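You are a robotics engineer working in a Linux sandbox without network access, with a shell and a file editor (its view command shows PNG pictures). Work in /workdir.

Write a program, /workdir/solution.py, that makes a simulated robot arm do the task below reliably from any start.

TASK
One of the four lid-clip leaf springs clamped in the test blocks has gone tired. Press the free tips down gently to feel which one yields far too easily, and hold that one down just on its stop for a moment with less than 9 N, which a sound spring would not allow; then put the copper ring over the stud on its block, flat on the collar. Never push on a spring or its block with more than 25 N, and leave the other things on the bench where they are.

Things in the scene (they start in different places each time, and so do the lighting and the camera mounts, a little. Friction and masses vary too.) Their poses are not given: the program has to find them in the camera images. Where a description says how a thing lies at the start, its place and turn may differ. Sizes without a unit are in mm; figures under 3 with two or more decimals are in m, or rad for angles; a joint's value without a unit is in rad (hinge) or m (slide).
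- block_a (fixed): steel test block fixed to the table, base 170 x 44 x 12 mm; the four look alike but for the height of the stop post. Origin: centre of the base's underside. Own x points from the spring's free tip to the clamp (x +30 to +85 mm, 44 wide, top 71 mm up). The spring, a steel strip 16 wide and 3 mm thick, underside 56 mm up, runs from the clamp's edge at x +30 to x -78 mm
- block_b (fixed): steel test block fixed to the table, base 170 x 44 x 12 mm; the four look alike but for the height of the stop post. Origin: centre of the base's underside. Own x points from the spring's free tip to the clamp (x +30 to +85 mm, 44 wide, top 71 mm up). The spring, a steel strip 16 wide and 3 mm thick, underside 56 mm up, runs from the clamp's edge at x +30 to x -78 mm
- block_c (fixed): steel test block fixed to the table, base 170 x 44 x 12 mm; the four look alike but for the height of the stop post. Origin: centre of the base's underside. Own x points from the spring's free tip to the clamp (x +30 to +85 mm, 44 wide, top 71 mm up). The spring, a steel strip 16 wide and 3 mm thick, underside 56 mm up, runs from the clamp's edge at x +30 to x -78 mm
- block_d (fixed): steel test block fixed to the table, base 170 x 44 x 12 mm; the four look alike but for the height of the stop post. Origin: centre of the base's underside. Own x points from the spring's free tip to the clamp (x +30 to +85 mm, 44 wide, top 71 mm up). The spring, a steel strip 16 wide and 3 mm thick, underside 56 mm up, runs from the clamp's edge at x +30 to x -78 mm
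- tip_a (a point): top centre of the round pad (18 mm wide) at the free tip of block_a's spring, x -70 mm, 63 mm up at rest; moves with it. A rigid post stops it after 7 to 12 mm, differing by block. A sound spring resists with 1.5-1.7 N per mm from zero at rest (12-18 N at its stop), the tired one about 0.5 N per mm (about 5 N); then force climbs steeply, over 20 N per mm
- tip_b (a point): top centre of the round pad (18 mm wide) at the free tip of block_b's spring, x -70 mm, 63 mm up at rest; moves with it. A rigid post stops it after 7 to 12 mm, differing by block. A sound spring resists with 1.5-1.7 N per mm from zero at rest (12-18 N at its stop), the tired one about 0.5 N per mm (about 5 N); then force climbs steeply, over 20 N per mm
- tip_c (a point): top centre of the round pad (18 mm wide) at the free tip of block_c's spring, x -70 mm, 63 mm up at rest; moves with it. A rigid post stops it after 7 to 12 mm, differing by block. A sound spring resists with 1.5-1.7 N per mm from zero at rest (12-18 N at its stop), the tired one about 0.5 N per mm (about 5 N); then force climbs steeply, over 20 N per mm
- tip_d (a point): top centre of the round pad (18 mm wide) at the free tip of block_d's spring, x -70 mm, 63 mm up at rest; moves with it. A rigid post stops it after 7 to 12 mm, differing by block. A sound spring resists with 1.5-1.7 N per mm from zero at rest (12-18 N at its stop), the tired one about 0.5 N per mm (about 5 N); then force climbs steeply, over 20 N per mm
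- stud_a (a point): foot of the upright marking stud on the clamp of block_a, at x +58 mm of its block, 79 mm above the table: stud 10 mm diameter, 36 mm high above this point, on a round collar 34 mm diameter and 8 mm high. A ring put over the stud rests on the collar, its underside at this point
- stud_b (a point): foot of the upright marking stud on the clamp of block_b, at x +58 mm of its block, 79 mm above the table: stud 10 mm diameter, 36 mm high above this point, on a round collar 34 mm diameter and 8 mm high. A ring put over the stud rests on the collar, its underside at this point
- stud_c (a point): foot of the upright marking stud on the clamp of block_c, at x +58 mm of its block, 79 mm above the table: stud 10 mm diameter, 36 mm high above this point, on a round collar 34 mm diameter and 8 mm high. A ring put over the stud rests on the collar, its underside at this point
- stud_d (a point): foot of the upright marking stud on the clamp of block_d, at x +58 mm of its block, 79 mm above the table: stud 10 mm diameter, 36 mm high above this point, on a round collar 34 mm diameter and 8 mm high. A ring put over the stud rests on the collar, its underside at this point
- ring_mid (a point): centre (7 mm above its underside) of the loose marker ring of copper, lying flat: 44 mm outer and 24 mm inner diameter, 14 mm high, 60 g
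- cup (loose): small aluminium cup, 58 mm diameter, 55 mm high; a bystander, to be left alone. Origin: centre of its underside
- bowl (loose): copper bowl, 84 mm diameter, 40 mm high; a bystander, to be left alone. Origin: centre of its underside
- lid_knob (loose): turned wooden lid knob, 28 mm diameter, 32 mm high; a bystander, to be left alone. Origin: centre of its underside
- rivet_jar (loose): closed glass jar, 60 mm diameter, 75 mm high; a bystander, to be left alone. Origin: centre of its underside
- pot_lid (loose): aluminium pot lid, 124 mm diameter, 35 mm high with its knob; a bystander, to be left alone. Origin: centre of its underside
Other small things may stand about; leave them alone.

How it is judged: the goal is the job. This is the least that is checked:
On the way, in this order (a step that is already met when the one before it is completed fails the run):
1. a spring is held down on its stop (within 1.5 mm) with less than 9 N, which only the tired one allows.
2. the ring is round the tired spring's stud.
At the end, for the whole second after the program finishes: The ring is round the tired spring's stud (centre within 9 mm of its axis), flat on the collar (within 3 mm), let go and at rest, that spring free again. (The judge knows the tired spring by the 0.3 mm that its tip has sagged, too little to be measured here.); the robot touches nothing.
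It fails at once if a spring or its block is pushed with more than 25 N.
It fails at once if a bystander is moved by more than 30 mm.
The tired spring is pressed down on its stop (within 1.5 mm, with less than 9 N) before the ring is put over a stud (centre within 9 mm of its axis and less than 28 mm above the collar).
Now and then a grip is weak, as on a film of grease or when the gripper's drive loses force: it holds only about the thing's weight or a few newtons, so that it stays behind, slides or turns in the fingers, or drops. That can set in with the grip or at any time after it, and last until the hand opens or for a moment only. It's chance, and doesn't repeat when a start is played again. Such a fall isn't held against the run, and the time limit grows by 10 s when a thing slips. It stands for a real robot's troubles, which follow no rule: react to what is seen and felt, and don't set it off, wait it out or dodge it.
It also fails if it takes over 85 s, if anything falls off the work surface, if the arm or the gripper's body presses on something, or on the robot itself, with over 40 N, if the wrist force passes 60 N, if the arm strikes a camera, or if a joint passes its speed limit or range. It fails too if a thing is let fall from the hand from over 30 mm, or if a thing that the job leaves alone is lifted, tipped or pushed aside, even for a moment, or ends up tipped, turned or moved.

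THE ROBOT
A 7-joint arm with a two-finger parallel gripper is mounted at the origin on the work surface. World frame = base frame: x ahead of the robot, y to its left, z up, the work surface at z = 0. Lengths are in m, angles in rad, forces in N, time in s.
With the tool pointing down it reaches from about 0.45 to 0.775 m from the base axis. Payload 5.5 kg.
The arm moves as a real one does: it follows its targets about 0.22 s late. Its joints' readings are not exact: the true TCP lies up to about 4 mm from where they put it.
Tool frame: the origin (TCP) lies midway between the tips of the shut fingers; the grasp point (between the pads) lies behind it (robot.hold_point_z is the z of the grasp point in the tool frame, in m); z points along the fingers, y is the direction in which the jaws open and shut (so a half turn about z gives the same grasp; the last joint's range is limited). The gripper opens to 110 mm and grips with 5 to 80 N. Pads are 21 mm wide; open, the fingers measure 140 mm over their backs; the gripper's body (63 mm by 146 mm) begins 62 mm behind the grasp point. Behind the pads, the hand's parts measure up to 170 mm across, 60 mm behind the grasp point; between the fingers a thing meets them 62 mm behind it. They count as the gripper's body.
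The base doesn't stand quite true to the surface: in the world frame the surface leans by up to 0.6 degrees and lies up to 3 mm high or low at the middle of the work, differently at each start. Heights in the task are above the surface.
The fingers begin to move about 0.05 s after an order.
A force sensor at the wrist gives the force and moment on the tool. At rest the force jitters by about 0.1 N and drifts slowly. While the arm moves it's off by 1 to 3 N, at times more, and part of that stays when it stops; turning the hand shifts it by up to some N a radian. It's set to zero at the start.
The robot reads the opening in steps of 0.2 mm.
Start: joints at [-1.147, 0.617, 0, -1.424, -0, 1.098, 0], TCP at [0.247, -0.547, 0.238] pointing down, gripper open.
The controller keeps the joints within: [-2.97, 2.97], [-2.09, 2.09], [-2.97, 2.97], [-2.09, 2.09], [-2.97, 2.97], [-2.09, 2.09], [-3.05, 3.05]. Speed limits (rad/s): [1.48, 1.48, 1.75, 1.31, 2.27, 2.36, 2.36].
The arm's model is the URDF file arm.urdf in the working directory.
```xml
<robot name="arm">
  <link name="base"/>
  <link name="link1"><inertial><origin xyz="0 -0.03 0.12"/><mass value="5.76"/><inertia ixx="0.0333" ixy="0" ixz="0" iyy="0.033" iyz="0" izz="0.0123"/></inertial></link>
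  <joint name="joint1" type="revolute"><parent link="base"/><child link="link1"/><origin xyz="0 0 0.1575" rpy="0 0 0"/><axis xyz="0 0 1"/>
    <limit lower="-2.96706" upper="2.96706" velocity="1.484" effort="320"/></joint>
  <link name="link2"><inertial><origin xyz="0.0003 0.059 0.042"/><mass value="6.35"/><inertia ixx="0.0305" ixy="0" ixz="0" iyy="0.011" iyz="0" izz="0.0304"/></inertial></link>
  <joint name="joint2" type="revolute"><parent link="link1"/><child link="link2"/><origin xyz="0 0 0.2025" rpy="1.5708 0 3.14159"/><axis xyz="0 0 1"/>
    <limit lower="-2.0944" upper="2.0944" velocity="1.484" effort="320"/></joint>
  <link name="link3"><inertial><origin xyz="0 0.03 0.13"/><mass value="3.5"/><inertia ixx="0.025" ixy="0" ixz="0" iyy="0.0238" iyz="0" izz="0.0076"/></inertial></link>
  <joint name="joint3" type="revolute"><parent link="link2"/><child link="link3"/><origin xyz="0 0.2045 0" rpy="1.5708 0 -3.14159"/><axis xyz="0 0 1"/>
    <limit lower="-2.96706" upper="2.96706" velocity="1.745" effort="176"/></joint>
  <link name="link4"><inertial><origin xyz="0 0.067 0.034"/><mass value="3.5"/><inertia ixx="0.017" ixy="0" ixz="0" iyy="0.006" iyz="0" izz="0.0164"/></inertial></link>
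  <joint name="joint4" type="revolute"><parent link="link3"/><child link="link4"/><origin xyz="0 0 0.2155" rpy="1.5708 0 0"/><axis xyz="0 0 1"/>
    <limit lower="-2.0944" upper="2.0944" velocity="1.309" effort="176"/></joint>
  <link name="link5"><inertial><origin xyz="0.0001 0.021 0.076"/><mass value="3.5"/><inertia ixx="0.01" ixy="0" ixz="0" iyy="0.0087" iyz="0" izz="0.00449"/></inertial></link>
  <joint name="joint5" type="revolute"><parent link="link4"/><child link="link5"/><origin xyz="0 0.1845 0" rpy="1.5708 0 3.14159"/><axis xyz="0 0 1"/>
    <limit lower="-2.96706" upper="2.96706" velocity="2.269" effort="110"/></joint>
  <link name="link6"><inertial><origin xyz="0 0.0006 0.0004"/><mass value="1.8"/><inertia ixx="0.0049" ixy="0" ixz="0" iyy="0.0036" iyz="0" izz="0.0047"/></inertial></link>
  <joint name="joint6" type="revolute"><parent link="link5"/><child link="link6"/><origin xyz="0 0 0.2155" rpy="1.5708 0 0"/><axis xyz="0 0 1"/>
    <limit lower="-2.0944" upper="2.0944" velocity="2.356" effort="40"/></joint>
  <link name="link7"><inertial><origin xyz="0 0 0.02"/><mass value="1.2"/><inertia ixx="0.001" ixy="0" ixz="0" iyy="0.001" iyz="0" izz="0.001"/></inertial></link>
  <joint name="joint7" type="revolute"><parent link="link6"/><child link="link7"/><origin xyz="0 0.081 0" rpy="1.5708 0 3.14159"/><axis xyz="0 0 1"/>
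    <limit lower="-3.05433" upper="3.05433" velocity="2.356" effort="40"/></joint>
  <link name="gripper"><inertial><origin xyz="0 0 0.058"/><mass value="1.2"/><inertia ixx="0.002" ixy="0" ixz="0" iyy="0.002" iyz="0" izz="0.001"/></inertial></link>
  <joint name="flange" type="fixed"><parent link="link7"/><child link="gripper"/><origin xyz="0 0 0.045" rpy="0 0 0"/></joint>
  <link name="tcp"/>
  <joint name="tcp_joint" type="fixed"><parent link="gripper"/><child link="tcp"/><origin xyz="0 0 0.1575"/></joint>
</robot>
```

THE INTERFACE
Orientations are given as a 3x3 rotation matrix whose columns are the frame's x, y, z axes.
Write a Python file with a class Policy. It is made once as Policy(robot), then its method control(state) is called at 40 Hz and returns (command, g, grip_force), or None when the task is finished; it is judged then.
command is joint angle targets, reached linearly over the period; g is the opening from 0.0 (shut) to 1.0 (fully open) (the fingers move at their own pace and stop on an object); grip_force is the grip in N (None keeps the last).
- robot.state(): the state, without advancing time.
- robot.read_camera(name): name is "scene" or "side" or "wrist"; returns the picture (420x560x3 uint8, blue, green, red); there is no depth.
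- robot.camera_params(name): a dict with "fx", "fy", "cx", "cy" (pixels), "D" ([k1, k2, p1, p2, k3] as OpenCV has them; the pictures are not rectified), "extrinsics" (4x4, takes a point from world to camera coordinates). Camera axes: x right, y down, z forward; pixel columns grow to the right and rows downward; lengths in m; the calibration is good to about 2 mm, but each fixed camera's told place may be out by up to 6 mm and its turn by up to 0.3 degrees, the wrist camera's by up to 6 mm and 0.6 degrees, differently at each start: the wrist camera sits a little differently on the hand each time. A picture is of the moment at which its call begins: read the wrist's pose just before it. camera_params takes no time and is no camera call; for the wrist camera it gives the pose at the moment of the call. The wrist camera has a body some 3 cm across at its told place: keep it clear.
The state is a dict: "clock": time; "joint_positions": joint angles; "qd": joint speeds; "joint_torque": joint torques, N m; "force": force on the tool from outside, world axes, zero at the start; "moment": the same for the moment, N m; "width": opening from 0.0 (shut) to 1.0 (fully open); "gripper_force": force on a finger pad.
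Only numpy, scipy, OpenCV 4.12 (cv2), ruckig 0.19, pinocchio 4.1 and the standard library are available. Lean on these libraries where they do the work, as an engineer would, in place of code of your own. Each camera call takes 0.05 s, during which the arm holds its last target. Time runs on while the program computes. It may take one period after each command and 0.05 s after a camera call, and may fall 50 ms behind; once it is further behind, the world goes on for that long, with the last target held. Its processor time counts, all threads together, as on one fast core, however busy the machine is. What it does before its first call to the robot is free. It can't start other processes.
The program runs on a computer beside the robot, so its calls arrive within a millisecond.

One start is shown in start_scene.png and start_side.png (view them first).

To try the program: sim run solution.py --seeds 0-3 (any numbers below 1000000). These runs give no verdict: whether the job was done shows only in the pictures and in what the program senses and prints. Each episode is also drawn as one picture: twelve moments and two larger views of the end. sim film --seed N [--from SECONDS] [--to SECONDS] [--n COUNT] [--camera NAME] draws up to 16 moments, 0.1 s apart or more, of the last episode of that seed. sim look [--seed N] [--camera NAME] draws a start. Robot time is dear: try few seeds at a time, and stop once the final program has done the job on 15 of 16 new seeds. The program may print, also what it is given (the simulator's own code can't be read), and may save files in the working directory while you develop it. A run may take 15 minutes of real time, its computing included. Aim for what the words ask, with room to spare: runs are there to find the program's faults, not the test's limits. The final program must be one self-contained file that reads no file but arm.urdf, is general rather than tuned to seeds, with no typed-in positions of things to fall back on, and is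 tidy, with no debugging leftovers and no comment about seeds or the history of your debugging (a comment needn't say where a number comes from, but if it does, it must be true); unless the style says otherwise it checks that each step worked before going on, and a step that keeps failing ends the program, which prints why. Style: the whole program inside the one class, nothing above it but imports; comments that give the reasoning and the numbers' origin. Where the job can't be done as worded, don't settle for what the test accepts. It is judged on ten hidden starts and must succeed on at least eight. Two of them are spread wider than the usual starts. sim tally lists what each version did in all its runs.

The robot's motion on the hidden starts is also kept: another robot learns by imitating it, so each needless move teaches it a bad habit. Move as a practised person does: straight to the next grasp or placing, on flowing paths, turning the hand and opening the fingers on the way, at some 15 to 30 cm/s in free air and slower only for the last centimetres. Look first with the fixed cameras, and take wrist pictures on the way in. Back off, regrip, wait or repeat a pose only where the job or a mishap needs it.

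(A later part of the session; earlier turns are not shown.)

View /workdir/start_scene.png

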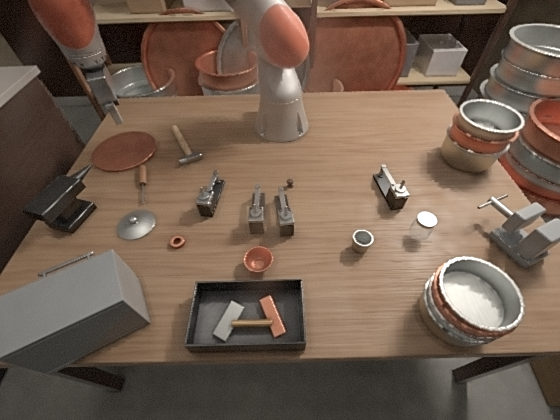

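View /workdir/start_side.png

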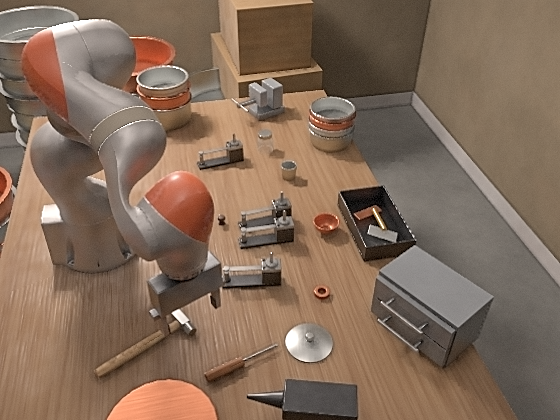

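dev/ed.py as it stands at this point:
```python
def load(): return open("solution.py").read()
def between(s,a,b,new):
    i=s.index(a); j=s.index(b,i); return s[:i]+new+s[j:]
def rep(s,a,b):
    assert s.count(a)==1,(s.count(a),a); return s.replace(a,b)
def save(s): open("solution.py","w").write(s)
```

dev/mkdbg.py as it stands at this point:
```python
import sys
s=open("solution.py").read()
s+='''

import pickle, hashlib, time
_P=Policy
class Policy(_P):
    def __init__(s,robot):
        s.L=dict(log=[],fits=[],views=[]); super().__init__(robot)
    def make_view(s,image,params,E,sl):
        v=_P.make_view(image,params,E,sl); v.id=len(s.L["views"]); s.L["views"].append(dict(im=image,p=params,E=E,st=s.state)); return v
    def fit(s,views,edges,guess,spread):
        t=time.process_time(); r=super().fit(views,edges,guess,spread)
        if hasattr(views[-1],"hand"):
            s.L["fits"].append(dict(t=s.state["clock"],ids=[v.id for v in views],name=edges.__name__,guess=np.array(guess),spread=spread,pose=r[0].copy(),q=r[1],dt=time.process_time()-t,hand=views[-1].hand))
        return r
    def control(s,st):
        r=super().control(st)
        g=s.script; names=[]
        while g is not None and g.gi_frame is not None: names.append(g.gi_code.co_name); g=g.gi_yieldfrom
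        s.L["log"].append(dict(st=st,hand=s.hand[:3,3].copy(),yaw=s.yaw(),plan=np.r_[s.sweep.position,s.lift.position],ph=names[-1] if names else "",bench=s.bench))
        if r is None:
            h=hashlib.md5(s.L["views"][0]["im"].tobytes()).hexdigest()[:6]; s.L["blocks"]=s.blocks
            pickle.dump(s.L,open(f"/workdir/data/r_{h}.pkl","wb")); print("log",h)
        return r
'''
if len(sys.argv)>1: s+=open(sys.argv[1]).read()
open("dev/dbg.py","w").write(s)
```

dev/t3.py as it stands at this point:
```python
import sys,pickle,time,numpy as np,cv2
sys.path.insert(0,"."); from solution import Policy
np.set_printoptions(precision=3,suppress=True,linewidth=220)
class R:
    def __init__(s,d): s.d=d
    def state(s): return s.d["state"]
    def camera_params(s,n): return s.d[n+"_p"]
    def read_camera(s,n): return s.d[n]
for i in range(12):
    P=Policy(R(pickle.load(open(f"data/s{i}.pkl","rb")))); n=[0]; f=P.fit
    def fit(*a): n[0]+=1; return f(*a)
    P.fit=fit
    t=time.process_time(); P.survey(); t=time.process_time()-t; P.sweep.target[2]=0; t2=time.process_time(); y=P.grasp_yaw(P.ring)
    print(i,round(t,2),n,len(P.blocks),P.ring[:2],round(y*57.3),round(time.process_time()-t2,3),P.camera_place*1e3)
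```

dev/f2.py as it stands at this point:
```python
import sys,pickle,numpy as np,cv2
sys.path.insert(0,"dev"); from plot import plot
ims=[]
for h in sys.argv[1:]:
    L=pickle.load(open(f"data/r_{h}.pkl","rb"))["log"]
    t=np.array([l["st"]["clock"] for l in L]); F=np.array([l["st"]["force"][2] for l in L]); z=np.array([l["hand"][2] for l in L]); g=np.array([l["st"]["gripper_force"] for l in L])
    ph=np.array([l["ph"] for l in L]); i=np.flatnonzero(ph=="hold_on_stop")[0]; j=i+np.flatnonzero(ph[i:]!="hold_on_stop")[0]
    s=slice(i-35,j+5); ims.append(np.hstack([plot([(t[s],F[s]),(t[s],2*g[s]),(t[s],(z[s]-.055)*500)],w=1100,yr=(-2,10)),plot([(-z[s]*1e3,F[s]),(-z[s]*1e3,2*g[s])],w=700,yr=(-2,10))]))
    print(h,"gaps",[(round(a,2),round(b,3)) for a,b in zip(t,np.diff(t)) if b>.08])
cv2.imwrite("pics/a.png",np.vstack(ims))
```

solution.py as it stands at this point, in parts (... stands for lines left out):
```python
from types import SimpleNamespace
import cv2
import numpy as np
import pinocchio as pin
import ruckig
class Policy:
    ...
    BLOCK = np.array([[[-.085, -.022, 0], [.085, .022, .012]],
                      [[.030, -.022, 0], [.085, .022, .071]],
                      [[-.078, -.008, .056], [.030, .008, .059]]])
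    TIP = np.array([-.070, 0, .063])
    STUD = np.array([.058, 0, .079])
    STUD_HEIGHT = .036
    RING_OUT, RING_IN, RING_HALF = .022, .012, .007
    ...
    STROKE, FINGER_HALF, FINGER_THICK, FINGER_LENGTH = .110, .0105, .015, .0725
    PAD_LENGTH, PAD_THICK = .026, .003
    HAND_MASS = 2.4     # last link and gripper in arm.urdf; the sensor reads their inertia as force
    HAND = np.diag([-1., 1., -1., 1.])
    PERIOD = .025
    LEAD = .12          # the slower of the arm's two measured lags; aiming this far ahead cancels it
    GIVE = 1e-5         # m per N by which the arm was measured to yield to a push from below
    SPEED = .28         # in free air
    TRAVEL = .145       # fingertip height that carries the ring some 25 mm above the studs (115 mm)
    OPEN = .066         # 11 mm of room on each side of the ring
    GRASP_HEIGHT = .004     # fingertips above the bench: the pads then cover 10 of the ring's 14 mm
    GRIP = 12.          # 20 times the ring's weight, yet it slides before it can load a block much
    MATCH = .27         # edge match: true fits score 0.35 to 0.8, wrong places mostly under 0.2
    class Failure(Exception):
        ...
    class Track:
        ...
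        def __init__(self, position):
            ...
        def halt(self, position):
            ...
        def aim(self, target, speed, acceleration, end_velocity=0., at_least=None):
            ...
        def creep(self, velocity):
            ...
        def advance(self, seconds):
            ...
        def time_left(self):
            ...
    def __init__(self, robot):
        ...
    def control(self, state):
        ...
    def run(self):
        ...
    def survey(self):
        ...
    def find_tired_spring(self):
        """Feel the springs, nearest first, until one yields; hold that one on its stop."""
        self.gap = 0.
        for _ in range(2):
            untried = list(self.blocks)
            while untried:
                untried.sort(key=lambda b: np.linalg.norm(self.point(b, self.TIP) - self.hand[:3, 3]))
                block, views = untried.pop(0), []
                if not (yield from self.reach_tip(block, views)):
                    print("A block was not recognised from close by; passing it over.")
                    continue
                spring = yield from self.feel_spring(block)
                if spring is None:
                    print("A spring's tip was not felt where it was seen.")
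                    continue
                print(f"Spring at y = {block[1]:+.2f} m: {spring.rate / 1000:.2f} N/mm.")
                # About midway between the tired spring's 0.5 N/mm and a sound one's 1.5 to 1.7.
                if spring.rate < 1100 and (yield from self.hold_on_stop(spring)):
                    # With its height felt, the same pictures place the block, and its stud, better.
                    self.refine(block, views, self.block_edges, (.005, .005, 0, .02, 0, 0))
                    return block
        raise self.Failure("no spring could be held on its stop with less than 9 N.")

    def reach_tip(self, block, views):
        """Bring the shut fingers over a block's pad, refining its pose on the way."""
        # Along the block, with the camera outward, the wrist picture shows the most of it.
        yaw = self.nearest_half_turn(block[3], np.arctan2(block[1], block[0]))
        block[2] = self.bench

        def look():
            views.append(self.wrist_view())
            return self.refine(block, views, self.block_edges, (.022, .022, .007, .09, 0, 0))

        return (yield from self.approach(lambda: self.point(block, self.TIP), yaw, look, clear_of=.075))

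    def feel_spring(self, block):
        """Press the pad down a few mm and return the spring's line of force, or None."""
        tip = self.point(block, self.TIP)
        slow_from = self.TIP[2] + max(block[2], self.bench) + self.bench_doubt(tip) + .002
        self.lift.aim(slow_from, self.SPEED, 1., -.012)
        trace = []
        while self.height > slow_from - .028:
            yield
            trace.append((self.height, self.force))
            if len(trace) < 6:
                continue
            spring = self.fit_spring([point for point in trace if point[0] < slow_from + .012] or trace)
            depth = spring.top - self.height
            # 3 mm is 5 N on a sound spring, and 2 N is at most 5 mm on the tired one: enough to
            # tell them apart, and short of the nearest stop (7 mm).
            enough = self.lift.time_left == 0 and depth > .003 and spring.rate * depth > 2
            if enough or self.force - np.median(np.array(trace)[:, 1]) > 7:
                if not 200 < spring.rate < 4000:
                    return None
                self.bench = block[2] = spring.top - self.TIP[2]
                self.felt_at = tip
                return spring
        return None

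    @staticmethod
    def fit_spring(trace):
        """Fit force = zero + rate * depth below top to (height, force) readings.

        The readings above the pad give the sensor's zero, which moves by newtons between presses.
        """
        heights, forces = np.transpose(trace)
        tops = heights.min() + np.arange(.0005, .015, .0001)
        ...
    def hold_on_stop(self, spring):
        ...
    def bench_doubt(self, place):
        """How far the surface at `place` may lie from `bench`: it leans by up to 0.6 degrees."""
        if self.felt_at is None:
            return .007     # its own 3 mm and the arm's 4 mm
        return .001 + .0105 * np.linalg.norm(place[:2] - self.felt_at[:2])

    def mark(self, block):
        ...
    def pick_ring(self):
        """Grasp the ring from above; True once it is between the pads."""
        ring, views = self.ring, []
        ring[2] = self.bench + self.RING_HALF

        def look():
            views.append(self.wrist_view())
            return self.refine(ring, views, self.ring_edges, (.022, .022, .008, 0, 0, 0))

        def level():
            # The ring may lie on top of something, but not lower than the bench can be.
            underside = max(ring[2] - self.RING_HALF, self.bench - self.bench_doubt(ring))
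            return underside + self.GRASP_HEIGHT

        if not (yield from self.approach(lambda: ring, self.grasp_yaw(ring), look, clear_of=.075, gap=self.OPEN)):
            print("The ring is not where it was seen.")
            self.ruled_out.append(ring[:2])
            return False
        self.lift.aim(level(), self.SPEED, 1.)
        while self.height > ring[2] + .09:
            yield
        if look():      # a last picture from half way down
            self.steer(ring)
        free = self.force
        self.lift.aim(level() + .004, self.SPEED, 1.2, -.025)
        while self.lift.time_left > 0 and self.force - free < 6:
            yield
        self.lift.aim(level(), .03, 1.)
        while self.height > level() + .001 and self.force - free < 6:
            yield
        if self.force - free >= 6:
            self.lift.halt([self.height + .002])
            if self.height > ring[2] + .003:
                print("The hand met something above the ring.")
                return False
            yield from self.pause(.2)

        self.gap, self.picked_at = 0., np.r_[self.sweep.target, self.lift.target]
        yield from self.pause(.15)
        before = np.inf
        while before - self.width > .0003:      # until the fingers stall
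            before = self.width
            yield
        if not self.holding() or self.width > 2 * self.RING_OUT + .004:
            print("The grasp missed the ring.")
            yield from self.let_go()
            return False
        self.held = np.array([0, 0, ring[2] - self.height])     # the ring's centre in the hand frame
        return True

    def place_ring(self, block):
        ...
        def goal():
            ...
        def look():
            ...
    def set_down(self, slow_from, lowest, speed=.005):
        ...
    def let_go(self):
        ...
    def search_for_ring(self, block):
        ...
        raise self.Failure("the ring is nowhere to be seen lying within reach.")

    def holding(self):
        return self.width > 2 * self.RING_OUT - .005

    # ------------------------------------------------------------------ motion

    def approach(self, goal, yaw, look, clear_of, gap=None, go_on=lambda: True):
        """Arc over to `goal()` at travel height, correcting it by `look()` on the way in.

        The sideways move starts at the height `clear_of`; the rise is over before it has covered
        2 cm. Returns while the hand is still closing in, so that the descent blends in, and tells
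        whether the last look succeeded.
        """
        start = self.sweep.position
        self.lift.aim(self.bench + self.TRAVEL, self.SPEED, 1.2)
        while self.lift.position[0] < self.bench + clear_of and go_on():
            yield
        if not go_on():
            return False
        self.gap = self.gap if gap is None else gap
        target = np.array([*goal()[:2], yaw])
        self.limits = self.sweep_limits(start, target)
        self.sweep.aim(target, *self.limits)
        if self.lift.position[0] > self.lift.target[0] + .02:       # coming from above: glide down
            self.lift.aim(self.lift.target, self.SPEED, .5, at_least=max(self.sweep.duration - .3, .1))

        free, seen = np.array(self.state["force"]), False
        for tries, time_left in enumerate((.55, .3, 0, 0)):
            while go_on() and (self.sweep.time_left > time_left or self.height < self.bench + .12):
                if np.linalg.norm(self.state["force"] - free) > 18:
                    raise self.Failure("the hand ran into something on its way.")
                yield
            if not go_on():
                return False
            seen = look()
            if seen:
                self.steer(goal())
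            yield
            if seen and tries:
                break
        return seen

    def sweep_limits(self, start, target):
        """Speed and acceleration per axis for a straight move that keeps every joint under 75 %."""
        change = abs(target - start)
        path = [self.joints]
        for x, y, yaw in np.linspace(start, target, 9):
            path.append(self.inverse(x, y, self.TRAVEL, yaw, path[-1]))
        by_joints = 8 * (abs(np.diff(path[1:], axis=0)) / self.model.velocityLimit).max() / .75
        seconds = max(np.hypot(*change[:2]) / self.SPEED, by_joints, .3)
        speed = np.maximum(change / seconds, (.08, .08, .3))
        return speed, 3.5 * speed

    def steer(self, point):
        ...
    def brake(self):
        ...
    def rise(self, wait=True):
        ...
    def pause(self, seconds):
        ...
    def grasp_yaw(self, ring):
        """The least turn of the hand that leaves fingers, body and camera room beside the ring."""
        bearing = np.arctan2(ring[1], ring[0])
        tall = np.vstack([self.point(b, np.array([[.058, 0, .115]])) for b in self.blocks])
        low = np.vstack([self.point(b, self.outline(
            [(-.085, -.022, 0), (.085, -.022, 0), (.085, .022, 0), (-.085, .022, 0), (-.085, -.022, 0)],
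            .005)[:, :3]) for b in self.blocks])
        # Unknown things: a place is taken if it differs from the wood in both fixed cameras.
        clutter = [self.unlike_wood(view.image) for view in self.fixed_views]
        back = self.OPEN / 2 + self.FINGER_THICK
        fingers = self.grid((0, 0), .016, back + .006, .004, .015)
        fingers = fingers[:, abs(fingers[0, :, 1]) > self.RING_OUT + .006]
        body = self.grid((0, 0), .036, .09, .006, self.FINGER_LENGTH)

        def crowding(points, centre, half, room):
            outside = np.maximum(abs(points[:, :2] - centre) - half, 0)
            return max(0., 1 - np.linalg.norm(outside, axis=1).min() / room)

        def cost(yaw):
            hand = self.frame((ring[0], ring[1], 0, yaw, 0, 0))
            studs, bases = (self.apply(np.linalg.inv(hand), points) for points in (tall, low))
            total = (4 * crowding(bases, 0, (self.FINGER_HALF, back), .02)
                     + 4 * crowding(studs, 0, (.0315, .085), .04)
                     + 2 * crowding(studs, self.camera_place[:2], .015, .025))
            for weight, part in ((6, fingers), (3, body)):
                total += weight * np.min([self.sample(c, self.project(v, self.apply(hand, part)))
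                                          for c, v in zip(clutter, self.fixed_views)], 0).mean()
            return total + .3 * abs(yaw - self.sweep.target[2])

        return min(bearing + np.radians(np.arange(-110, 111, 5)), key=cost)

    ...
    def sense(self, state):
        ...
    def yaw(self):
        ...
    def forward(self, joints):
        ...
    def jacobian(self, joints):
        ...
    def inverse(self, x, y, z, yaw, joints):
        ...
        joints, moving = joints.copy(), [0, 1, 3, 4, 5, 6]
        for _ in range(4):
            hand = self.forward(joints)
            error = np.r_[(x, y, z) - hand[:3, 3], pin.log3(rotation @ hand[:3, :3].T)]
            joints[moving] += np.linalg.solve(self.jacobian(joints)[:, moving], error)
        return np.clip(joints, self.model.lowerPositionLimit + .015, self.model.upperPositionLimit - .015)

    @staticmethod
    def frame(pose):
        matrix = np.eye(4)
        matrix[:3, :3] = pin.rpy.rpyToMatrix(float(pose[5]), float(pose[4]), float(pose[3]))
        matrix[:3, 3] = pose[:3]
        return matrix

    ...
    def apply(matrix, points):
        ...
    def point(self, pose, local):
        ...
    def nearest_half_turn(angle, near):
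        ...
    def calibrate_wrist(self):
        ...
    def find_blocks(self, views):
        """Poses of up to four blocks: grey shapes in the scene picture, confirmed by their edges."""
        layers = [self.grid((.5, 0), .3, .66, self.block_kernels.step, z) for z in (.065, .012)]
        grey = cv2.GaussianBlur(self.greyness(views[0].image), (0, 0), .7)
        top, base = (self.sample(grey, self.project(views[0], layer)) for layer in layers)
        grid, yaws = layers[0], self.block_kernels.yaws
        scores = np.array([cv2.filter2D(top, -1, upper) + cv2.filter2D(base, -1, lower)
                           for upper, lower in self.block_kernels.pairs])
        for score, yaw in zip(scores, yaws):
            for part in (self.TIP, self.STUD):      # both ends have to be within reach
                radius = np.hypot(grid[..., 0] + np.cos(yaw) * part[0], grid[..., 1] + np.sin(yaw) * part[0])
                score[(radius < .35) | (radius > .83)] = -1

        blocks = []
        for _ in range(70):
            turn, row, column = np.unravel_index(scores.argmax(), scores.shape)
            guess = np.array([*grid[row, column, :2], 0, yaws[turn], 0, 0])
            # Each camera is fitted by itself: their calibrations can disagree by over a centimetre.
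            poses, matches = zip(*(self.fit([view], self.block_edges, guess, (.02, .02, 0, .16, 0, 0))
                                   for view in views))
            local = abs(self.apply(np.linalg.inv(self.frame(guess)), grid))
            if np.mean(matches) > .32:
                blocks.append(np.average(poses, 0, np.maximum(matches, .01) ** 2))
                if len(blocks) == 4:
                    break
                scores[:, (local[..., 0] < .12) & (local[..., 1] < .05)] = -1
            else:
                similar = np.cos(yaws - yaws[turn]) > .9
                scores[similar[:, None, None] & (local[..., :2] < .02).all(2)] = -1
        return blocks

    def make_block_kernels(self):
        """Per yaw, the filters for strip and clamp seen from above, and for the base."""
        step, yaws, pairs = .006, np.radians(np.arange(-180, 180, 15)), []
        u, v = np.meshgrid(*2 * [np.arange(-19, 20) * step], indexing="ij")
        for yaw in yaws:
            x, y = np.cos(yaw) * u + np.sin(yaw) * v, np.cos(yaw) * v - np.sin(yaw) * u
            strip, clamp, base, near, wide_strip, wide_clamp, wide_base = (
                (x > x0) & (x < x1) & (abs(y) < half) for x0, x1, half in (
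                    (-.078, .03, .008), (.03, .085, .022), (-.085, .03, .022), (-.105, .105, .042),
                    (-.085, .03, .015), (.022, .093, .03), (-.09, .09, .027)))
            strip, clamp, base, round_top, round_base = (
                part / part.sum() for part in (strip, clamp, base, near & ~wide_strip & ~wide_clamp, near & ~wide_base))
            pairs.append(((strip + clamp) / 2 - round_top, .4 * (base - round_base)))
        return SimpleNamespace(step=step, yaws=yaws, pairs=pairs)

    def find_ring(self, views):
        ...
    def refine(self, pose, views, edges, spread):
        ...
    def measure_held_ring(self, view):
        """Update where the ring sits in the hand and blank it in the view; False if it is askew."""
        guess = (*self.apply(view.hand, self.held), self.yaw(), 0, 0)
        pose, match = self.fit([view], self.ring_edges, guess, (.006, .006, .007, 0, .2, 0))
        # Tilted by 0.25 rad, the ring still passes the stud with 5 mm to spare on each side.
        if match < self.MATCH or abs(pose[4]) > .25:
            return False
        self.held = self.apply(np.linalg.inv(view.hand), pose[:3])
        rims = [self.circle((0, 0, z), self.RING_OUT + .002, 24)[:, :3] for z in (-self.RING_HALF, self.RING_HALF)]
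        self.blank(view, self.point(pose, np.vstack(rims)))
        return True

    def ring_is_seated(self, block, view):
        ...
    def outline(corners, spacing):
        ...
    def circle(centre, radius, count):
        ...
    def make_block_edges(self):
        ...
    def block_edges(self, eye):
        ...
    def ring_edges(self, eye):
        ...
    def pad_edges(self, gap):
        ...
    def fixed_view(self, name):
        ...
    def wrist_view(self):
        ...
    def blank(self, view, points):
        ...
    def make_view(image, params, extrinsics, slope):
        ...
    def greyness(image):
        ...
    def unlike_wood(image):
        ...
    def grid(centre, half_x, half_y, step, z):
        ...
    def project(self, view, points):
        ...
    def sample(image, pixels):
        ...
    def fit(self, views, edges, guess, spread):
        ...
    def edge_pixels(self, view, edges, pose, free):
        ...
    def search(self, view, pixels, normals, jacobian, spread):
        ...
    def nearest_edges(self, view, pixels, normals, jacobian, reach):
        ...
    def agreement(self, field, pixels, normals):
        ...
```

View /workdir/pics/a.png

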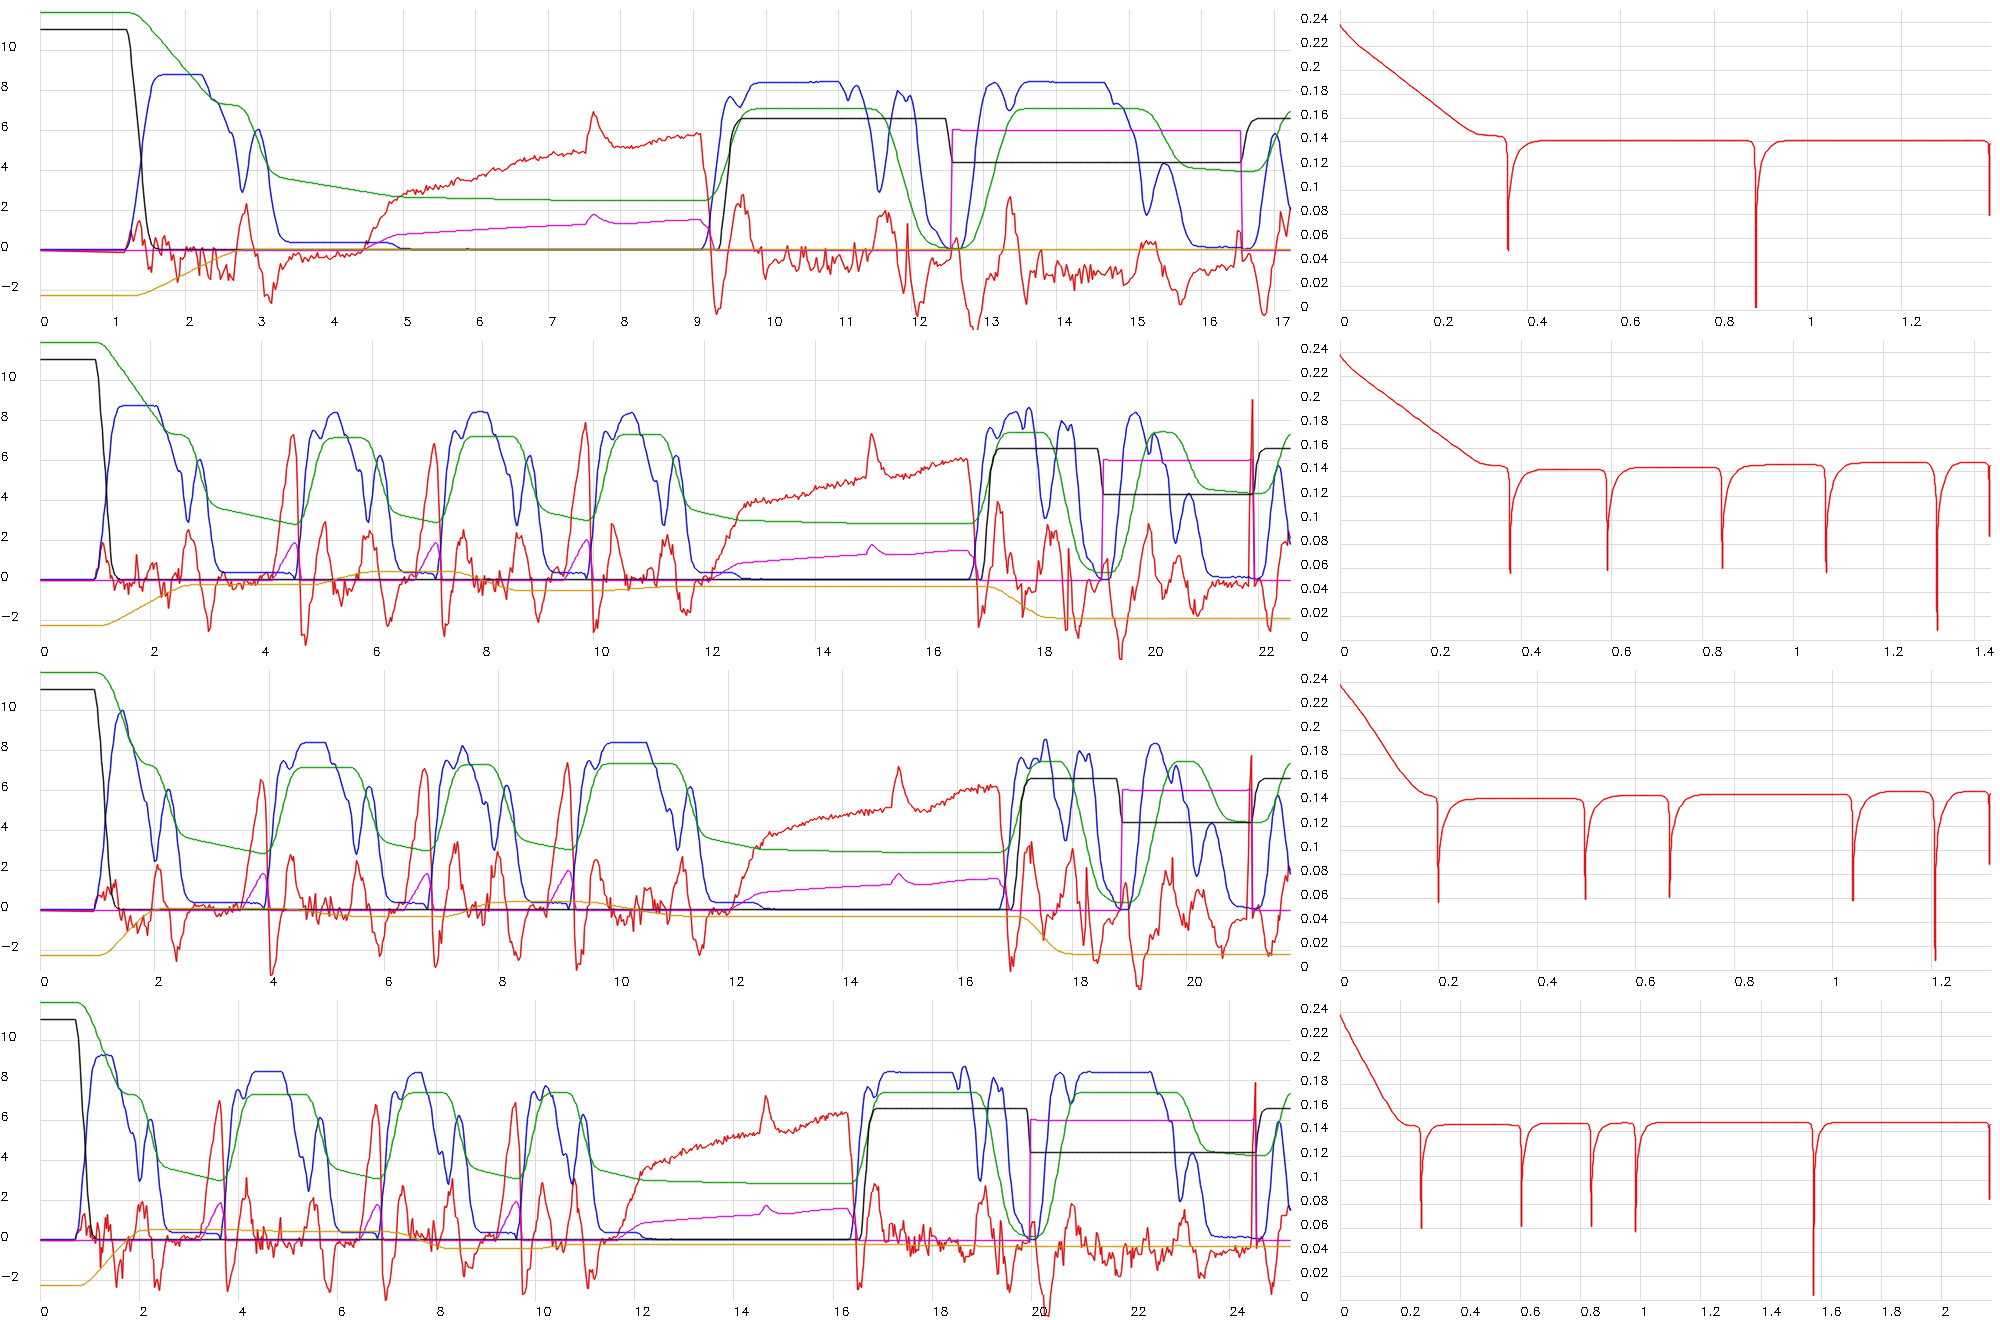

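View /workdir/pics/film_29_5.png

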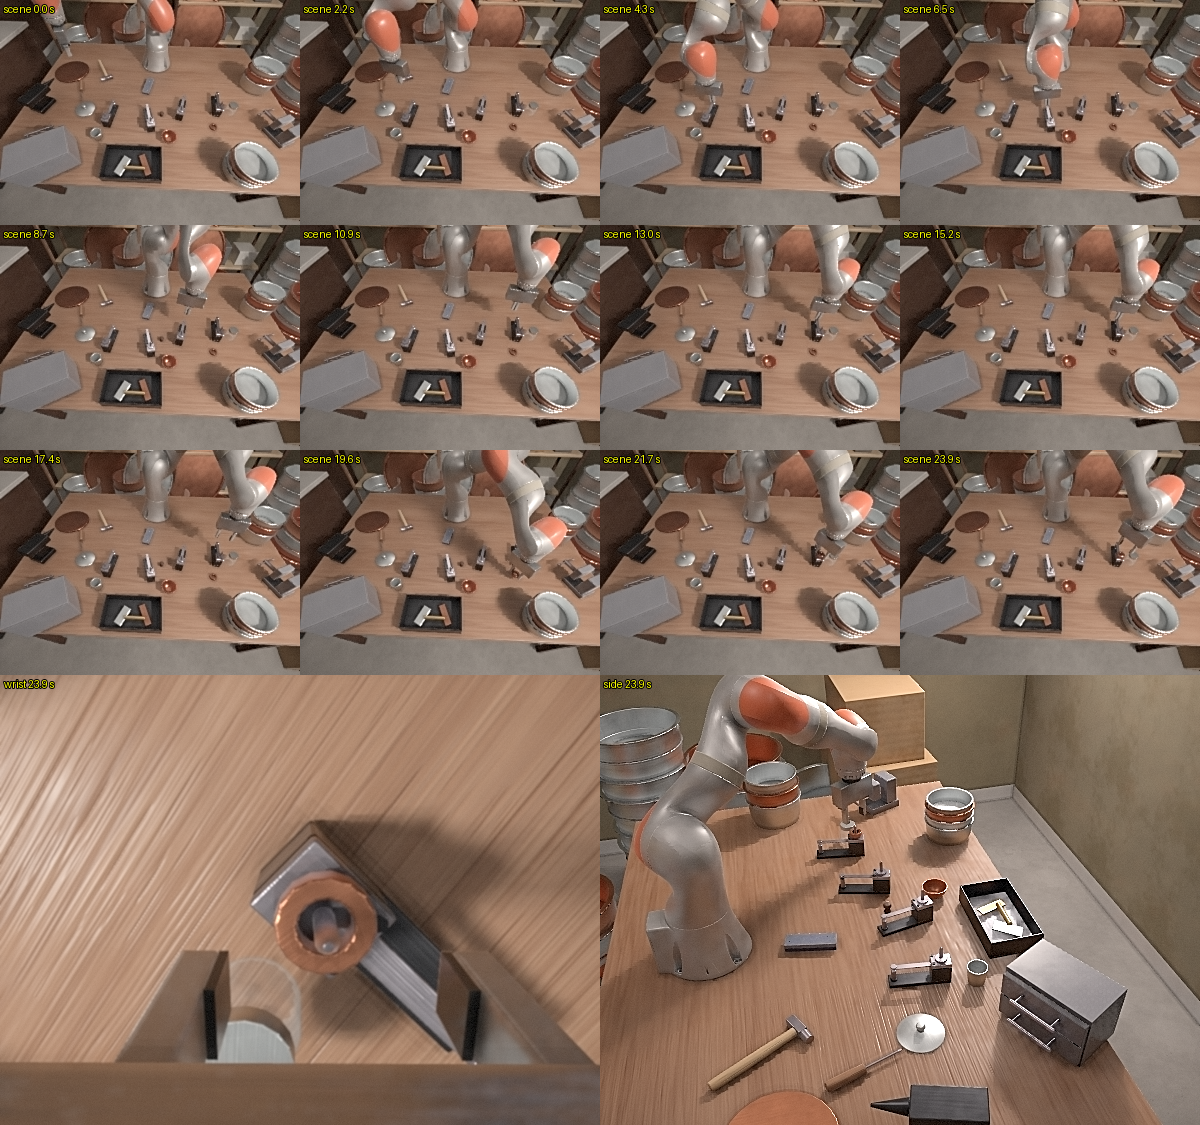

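```bash
cd /workdir; cat > dev/e4.py <<'E'
from ed import *
s=load()
# --- approach: descent starts with the first good look
s=between(s,"    def approach(","    def sweep_limits",'''    def approach(self, goal, yaw, look, clear_of, gap=None, sink=False, go_on=lambda: True):
        """Arc over to `goal()` at travel height, correcting it by two `look()`s on the way in.

        The sideways move starts at the height `clear_of`, and the hand is above the studs before it
        has gone 2 cm. With `sink`, the descent starts at the first good look. Returns while the
        hand is still closing in, so that the next move blends in; True if the last look was good.
        """
        travel = self.bench + self.TRAVEL
        self.lift.aim(travel, self.SPEED, 1.2)
        while go_on() and self.lift.position[0] < self.bench + clear_of:
            yield
        if not go_on():
            return False
        self.gap = self.gap if gap is None else gap
        target = np.array([*goal()[:2], yaw])
        self.limits = self.sweep_limits(self.sweep.position, target)
        self.sweep.aim(target, *self.limits)
        if self.lift.position[0] > travel + .02:        # coming from above: glide down
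            self.lift.aim(travel, self.SPEED, .5, at_least=max(self.sweep.duration - .3, .1))

        free, seen = np.array(self.state["force"]), False
        for tries, time_left in enumerate((.55, .3, 0, 0)):
            while go_on() and (self.sweep.time_left > time_left or not seen and self.height < travel - .025):
                if np.linalg.norm(self.state["force"] - free) > 18:
                    raise self.Failure("the hand ran into something on its way.")
                yield
            if not go_on():
                return False
            seen = look()
            if seen:
                self.steer(goal())
            if seen and tries:
                break
            if sink:
                # Timed so that the fingers pass the height of the studs within 1 cm of the goal.
                self.lift.aim(travel - .06 * seen, self.SPEED, 1., at_least=self.sweep.time_left + .1)
            yield
        return seen

''')
s=rep(s,"look, clear_of=.075))","look, clear_of=.075, sink=True))")
s=rep(s,'''        if not (yield from self.approach(lambda: ring, self.grasp_yaw(ring), look, clear_of=.075, gap=self.OPEN)):''',
'''        yaw = self.grasp_yaw(ring)
        if not (yield from self.approach(lambda: ring, yaw, look, clear_of=.075, gap=self.OPEN, sink=True)):''')
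s=between(s,"        self.lift.aim(level(), self.SPEED, 1.)","        self.lift.aim(level(), .03",'''        self.lift.aim(level() + .005, self.SPEED, 1., -.03)
        while self.height > ring[2] + .09:
            yield
        if look():      # a last picture from half way down
            self.steer(ring)
        free = self.force
        while self.lift.time_left > 0 and self.force - free < 6:
            yield
''')
s=rep(s,'''        tip = self.point(block, self.TIP)
        slow_from = self.TIP[2] + max(block[2], self.bench) + self.bench_doubt(tip) + .002
''','''        doubt = self.bench_doubt(self.point(block, self.TIP))
        block[2] = np.clip(block[2], self.bench - doubt, self.bench + doubt)
        tip = self.point(block, self.TIP)
        slow_from = tip[2] + .007       # twice the largest error found in a height from the wrist camera
''')
s=rep(s,"return .007     # its own 3 mm and the arm's 4 mm","return .010     # 3 mm of its own, 3 from the lean and the arm's 4")
s=rep(s,'''                block, views = untried.pop(0), []
''','''                block, views = untried.pop(0), []
                from_afar = block[:2].copy()
''')
s=rep(s,'''                print(f"Spring at y''','''                # Most of the fixed cameras' error is common to all things, so pass the correction on.
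                for other in untried + ([] if self.ring is None else [self.ring]):
                    other[:2] += block[:2] - from_afar
                print(f"Spring at y''')
s=rep(s,"(.006, .006, .007, 0, .2, 0)","(.008, .008, .007, 0, .2, 0)")
# --- weaker block candidates fill up
s=between(s,"        blocks = []\n","    def make_block_kernels",'''        tried = []
        for _ in range(70):
            turn, row, column = np.unravel_index(scores.argmax(), scores.shape)
            guess = np.array([*grid[row, column, :2], 0, yaws[turn], 0, 0])
            # Each camera is fitted by itself: their calibrations can disagree by over a centimetre.
            poses, matches = zip(*(self.fit([view], self.block_edges, guess, (.02, .02, 0, .16, 0, 0))
                                   for view in views))
            tried.append((np.mean(matches), np.average(poses, 0, np.maximum(matches, .01) ** 2)))
            if np.mean(matches) > .34:      # blocks score about 0.4 to 0.55, other things up to 0.25
                if sum(match > .34 for match, _ in tried) == 4:
                    break
                scores[:, self.within(guess, grid, (.12, .05))] = -1
            else:
                similar = np.cos(yaws - yaws[turn]) > .9
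                scores[similar[:, None, None] & self.within(guess, grid, (.02, .02))] = -1

        # A block hidden from one camera scores half; the wrist camera has the last word on those.
        blocks = []
        for match, pose in sorted(tried, key=lambda item: -item[0]):
            if match > .2 and not any(self.within(block, pose[:3], (.12, .05)) for block in blocks):
                blocks.append(pose)
        return blocks[:4]

    def within(self, pose, points, half):
        """Whether points lie over the rectangle of the given half sizes round a pose."""
        return (abs(self.apply(np.linalg.inv(self.frame(pose)), points)[..., :2]) < half).all(-1)

''')
s=between(s,"    @staticmethod\n    def unlike_wood","    @staticmethod\n    def grid",'''    def unlike_wood(self, view):
        """0 on the wood and in its light shadows, 1 on things of another colour or much darker."""
        wood = np.median(self.sample(view.image, self.project(view, self.grid((.55, 0), .2, .4, .02, 0))), (0, 1))
        blue, green, red = cv2.split(np.log((view.image + np.float32(15)) / np.float32(wood + 15)))
        return np.clip(np.maximum(5 * abs(red - blue), -2.2 * green) - .8, 0, 1)

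''')
s=rep(s,"self.unlike_wood(view.image)","self.unlike_wood(view)")
save(s)
E
python3 dev/e4.py; python3 dev/t3.py; cat > dev/t6.py <<'E'
import sys,pickle,numpy as np,cv2
sys.path.insert(0,"."); from solution import Policy
P=Policy.__new__(Policy); rows=[]
for i in (1,3,6,9,10):
    d=pickle.load(open(f"data/s{i}.pkl","rb")); V=[P.make_view(d[n],d[n+"_p"],np.array(d[n+"_p"]["extrinsics"]),.08) for n in ("scene","side")]
    C=[P.unlike_wood(v) for v in V]; r=[P.sample(V[0].image,P.project(V[0],P.grid((.58,0),.3,.6,.002,0)))]
    for z in (.015,.0725):
        g=P.grid((.58,0),.3,.6,.002,z); r.append(cv2.cvtColor((255*np.min([P.sample(c,P.project(v,g)) for c,v in zip(C,V)],0)).astype(np.uint8),8))
    rows.append(np.hstack(r))
cv2.imwrite("pics/a.png",np.vstack(rows))
rng=np.random.default_rng(0); bad=0; over=0
for k in range(20000):
    T=Policy.Track(rng.normal(size=3)*.2); d=rng.normal(size=3)*rng.choice([1e-5,.01,.3])*rng.choice([0,1,1,1],3); sp=np.maximum(abs(d)/max(np.hypot(*d[:2])/.28,.3),(.08,.08,.3))
    try:
        T.aim(T.position+d,sp,3.5*sp)
        for j in range(3):
            T.advance(max(T.time_left-rng.uniform(-.1,.6),0)); T.aim(T.target+np.r_[rng.normal(size=2)*rng.choice([0,1e-5,.005]),0],sp,5.25*sp,at_least=max(T.time_left,.01))
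        Z=Policy.Track([rng.uniform(0,.2)])
        for j in range(4):
            Z.aim(rng.choice([.145,.085,rng.uniform(0,.2)]),rng.choice([.28,.15,.03]),rng.choice([.5,1,1.2]),rng.choice([0,-.012,-.03]),at_least=rng.choice([None,.1,.55])); Z.advance(rng.uniform(0,1))
    except Exception as e:
        bad+=1
        if bad<3: print(type(e),str(e)[:600])
print("planner errors",bad)
E
python3 dev/t6.py
```

View /workdir/pics/a.png

```text
0 1.2 [17] 4 [0.61  0.208] -1 0.03 [ 75.814  10.867 135.221]
1 1.33 [33] 4 [0.626 0.195] -3 0.028 [ 74.962   5.109 136.091]
2 1.34 [35] 4 [ 0.681 -0.181] 0 0.03 [ 77.119  10.497 137.563]
3 1.34 [35] 4 [0.623 0.237] 1 0.029 [ 72.215   9.506 134.51 ]
4 1.17 [17] 4 [ 0.613 -0.223] -25 0.03 [ 71.451   9.283 141.668]
5 1.26 [25] 4 [0.614 0.358] 10 0.03 [ 68.603  11.1   139.632]
6 1.19 [17] 4 [ 0.703 -0.149] -2 0.03 [ 72.895  10.708 132.745]
7 1.28 [25] 4 [0.533 0.269] 32 0.03 [ 72.601   7.656 135.528]
8 1.2 [17] 4 [0.636 0.266] -2 0.032 [ 74.171   7.759 135.628]
9 1.33 [31] 4 [0.547 0.347] -23 0.031 [ 72.399  11.941 135.36 ]
10 1.28 [27] 4 [ 0.537 -0.293] -4 0.03 [ 76.137   5.45  139.889]
11 1.16 [17] 4 [0.545 0.159] -14 0.029 [ 77.291  11.555 138.816]
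planner errors 0
```

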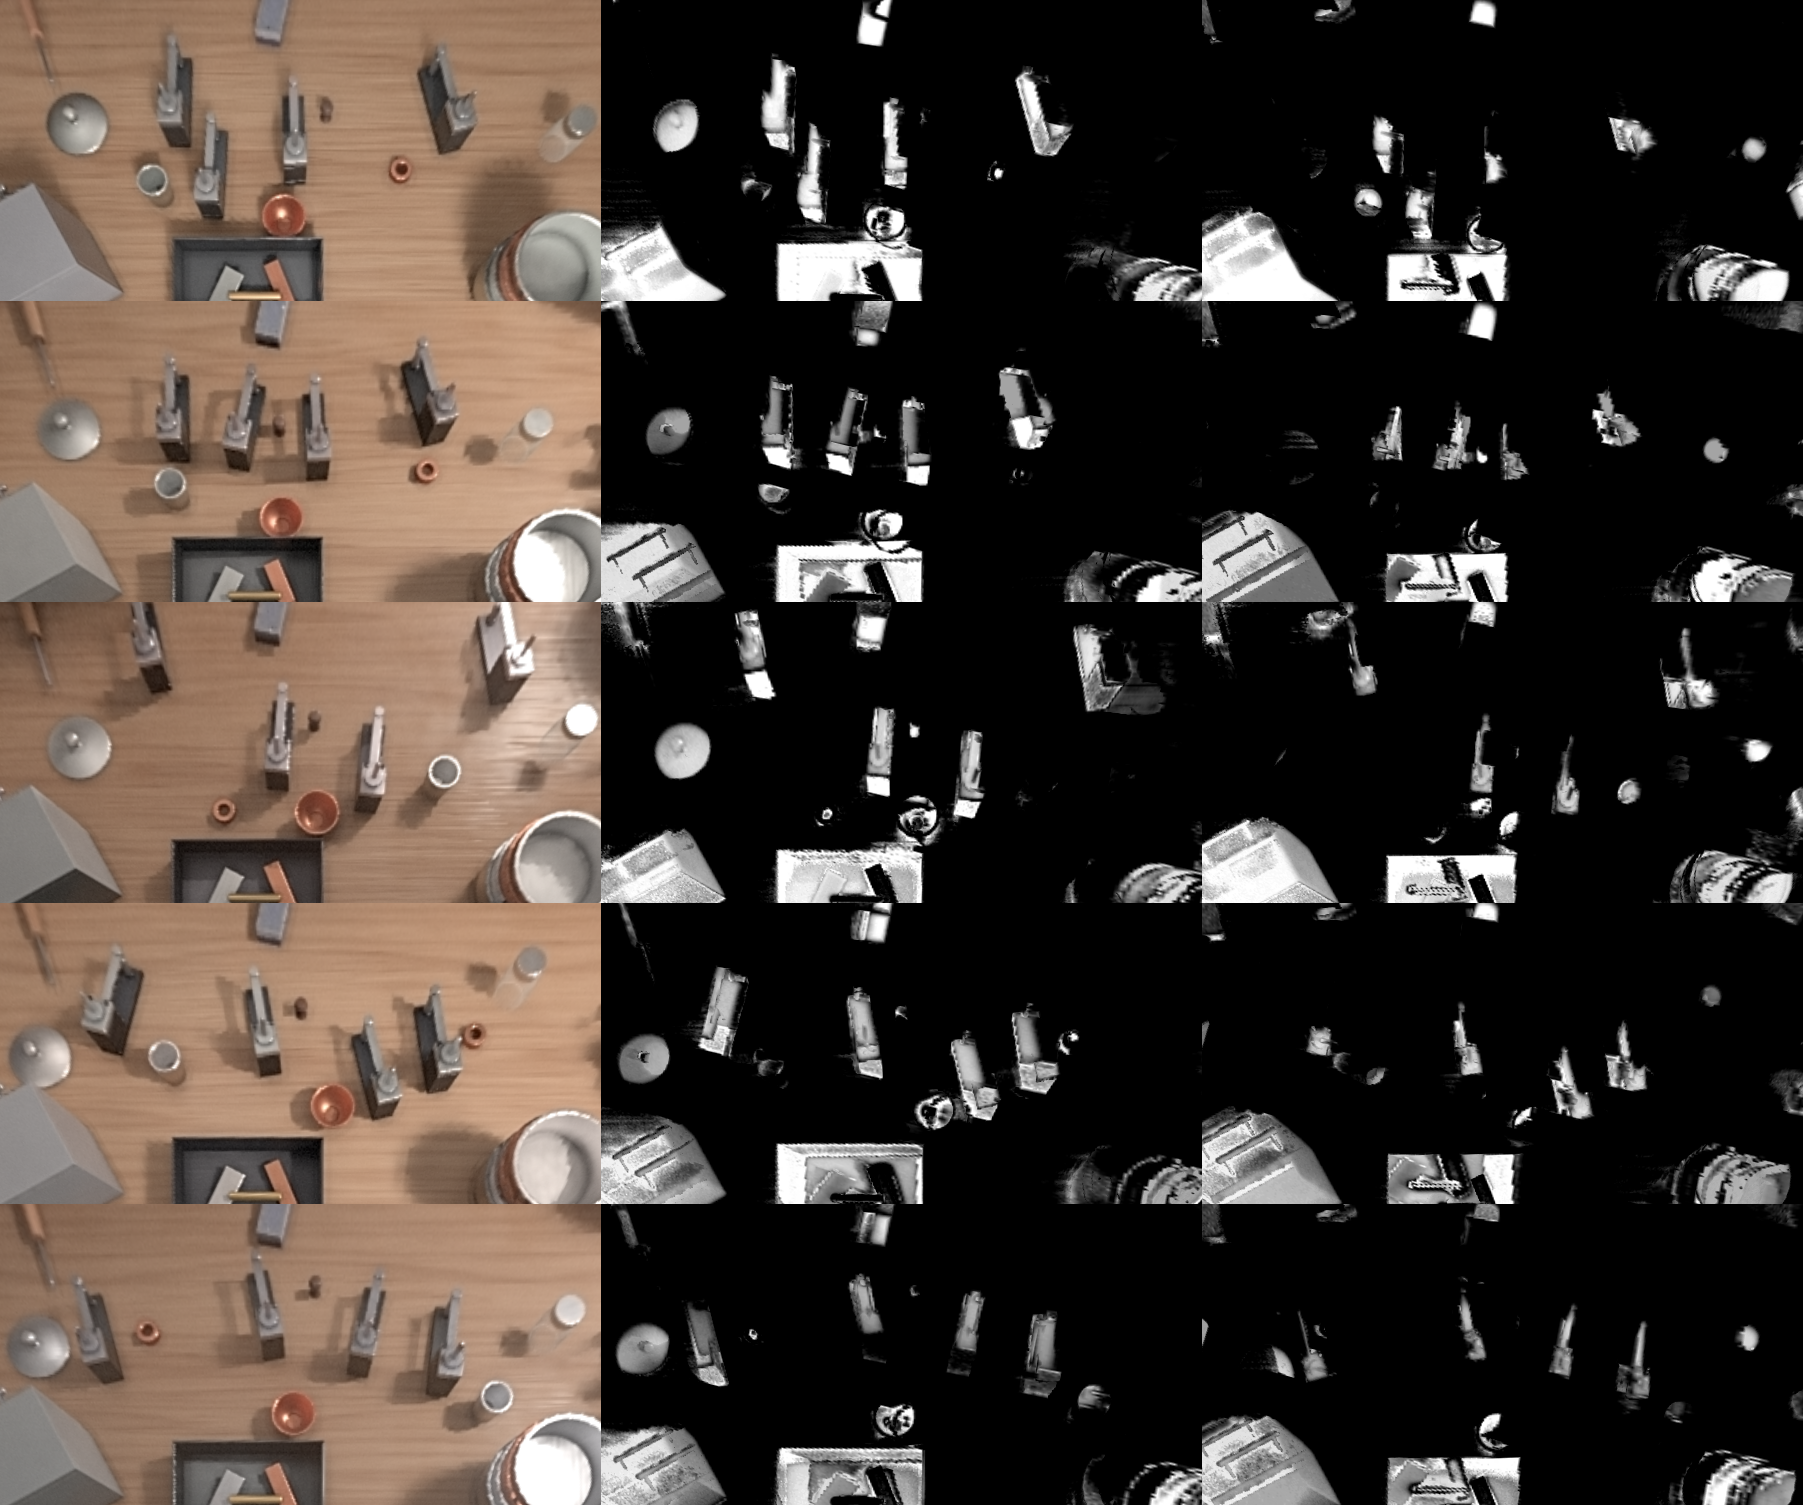

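```bash
cd /workdir; cat > dev/e5.py <<'E'
from ed import *
s=load()
s=rep(s,'''        fingers = self.grid((0, 0), .016, back + .006, .004, .015)
        fingers = fingers[:, abs(fingers[0, :, 1]) > self.RING_OUT + .006]
''','''        # Glass and polished walls take the wood's colour, so look at several heights for their tops.
        fingers = np.vstack([self.grid((0, 0), .016, back + .006, .004, z) for z in (.015, .035, .055, .075)])
        fingers = fingers[:, abs(fingers[0, :, 1]) > self.RING_OUT + .006]
''')
s=rep(s,"((6, fingers), (3, body))","((10, fingers), (3, body))")
save(s)
E
python3 dev/e5.py; cat > dev/mishap.py <<'E'

_Q=Policy
class Policy(_Q):
    t0=None; done=False; n=0
    def measure_held_ring(s,v):
        r=super().measure_held_ring(v)
        return r and not (MODE=="askew" and s.n<2)
    def pick_ring(s):
        r=yield from super().pick_ring()
        s.n+=1
        if s.t0 is None and r: s.t0=s.state["clock"]
        return r
    def control(s,st):
        r=super().control(st)
        if r and s.t0 and not s.done and MODE!="askew":
            d=st["clock"]-s.t0
            if MODE=="near": 
                if s.n==1 and s.sweep.time_left>.35 or d<.7 and not getattr(s,"t1",0): return r
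                s.t1=getattr(s,"t1",0) or st["clock"]; d=st["clock"]-s.t1; a=0
            else: a={"stay":0,"drop":.75}[MODE]
            if a<=d<a+(.45 if MODE=="stay" else .2): return r[0],.45,r[2]
            if d>a: s.done=True
        return r
E
for m in stay:2 drop:3 askew:9 near:4; do (cat dev/mishap.py; echo "MODE='${m%:*}'") > dev/m.py; python3 dev/mkdbg.py dev/m.py; echo "== $m"; sim run dev/dbg.py --seeds ${m#*:}; done
```

```text
== stay:2
seed 2: ran (17.37 s, 0.62 s of it while the program computed)
  peaks (forces smoothed over 0.04 s; joint_speed as a share of its limit): {'wrist_N': 7.44, 'joint_speed': 0.57}
  printed:
    Spring at y = -0.38 m: 0.65 N/mm.
    Held on its stop, 8.5 mm down, with 6.4 N.
    The ring slipped out of the fingers.
    The ring is on the collar, 0.2 mm off the stud's axis.
    log 4be84b
seed 2 drawn, picture: /workdir/pics/film_30_2.png
1 run
== drop:3
seed 3: ran (19.82 s, 0.52 s of it while the program computed)
  peaks (forces smoothed over 0.04 s; joint_speed as a share of its limit): {'wrist_N': 7.12, 'joint_speed': 0.48}
  printed:
    Spring at y = -0.25 m: 0.55 N/mm.
    Held on its stop, 9.2 mm down, with 6.1 N.
    The ring slipped out of the fingers.
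    The ring is on the collar, 0.6 mm off the stud's axis.
    log e3344d
seed 3 drawn, picture: /workdir/pics/film_31_3.png
1 run
== askew:9
seed 9: ran (29.46 s, 0.56 s of it while the program computed)
  peaks (forces smoothed over 0.04 s; joint_speed as a share of its limit): {'wrist_N': 12.82, 'joint_speed': 0.44}
  printed:
    Spring at y = -0.36 m: 0.54 N/mm.
    Held on its stop, 8.9 mm down, with 5.4 N.
    The ring does not sit well in the fingers; setting it down to grasp it afresh.
    The ring is on the collar, 0.7 mm off the stud's axis.
    log 5526c8
seed 9 drawn, picture: /workdir/pics/film_32_9.png
1 run
== near:4
seed 4: ran (18.36 s, 0.53 s of it while the program computed)
  peaks (forces smoothed over 0.04 s; joint_speed as a share of its limit): {'wrist_N': 7.42, 'joint_speed': 0.59}
  printed:
    Spring at y = -0.40 m: 0.60 N/mm.
    Held on its stop, 9.6 mm down, with 5.9 N.
    The ring slipped out of the fingers.
    The ring is on the collar, 1.0 mm off the stud's axis.
    log c6764a
seed 4 drawn, picture: /workdir/pics/film_33_4.png
1 run
```

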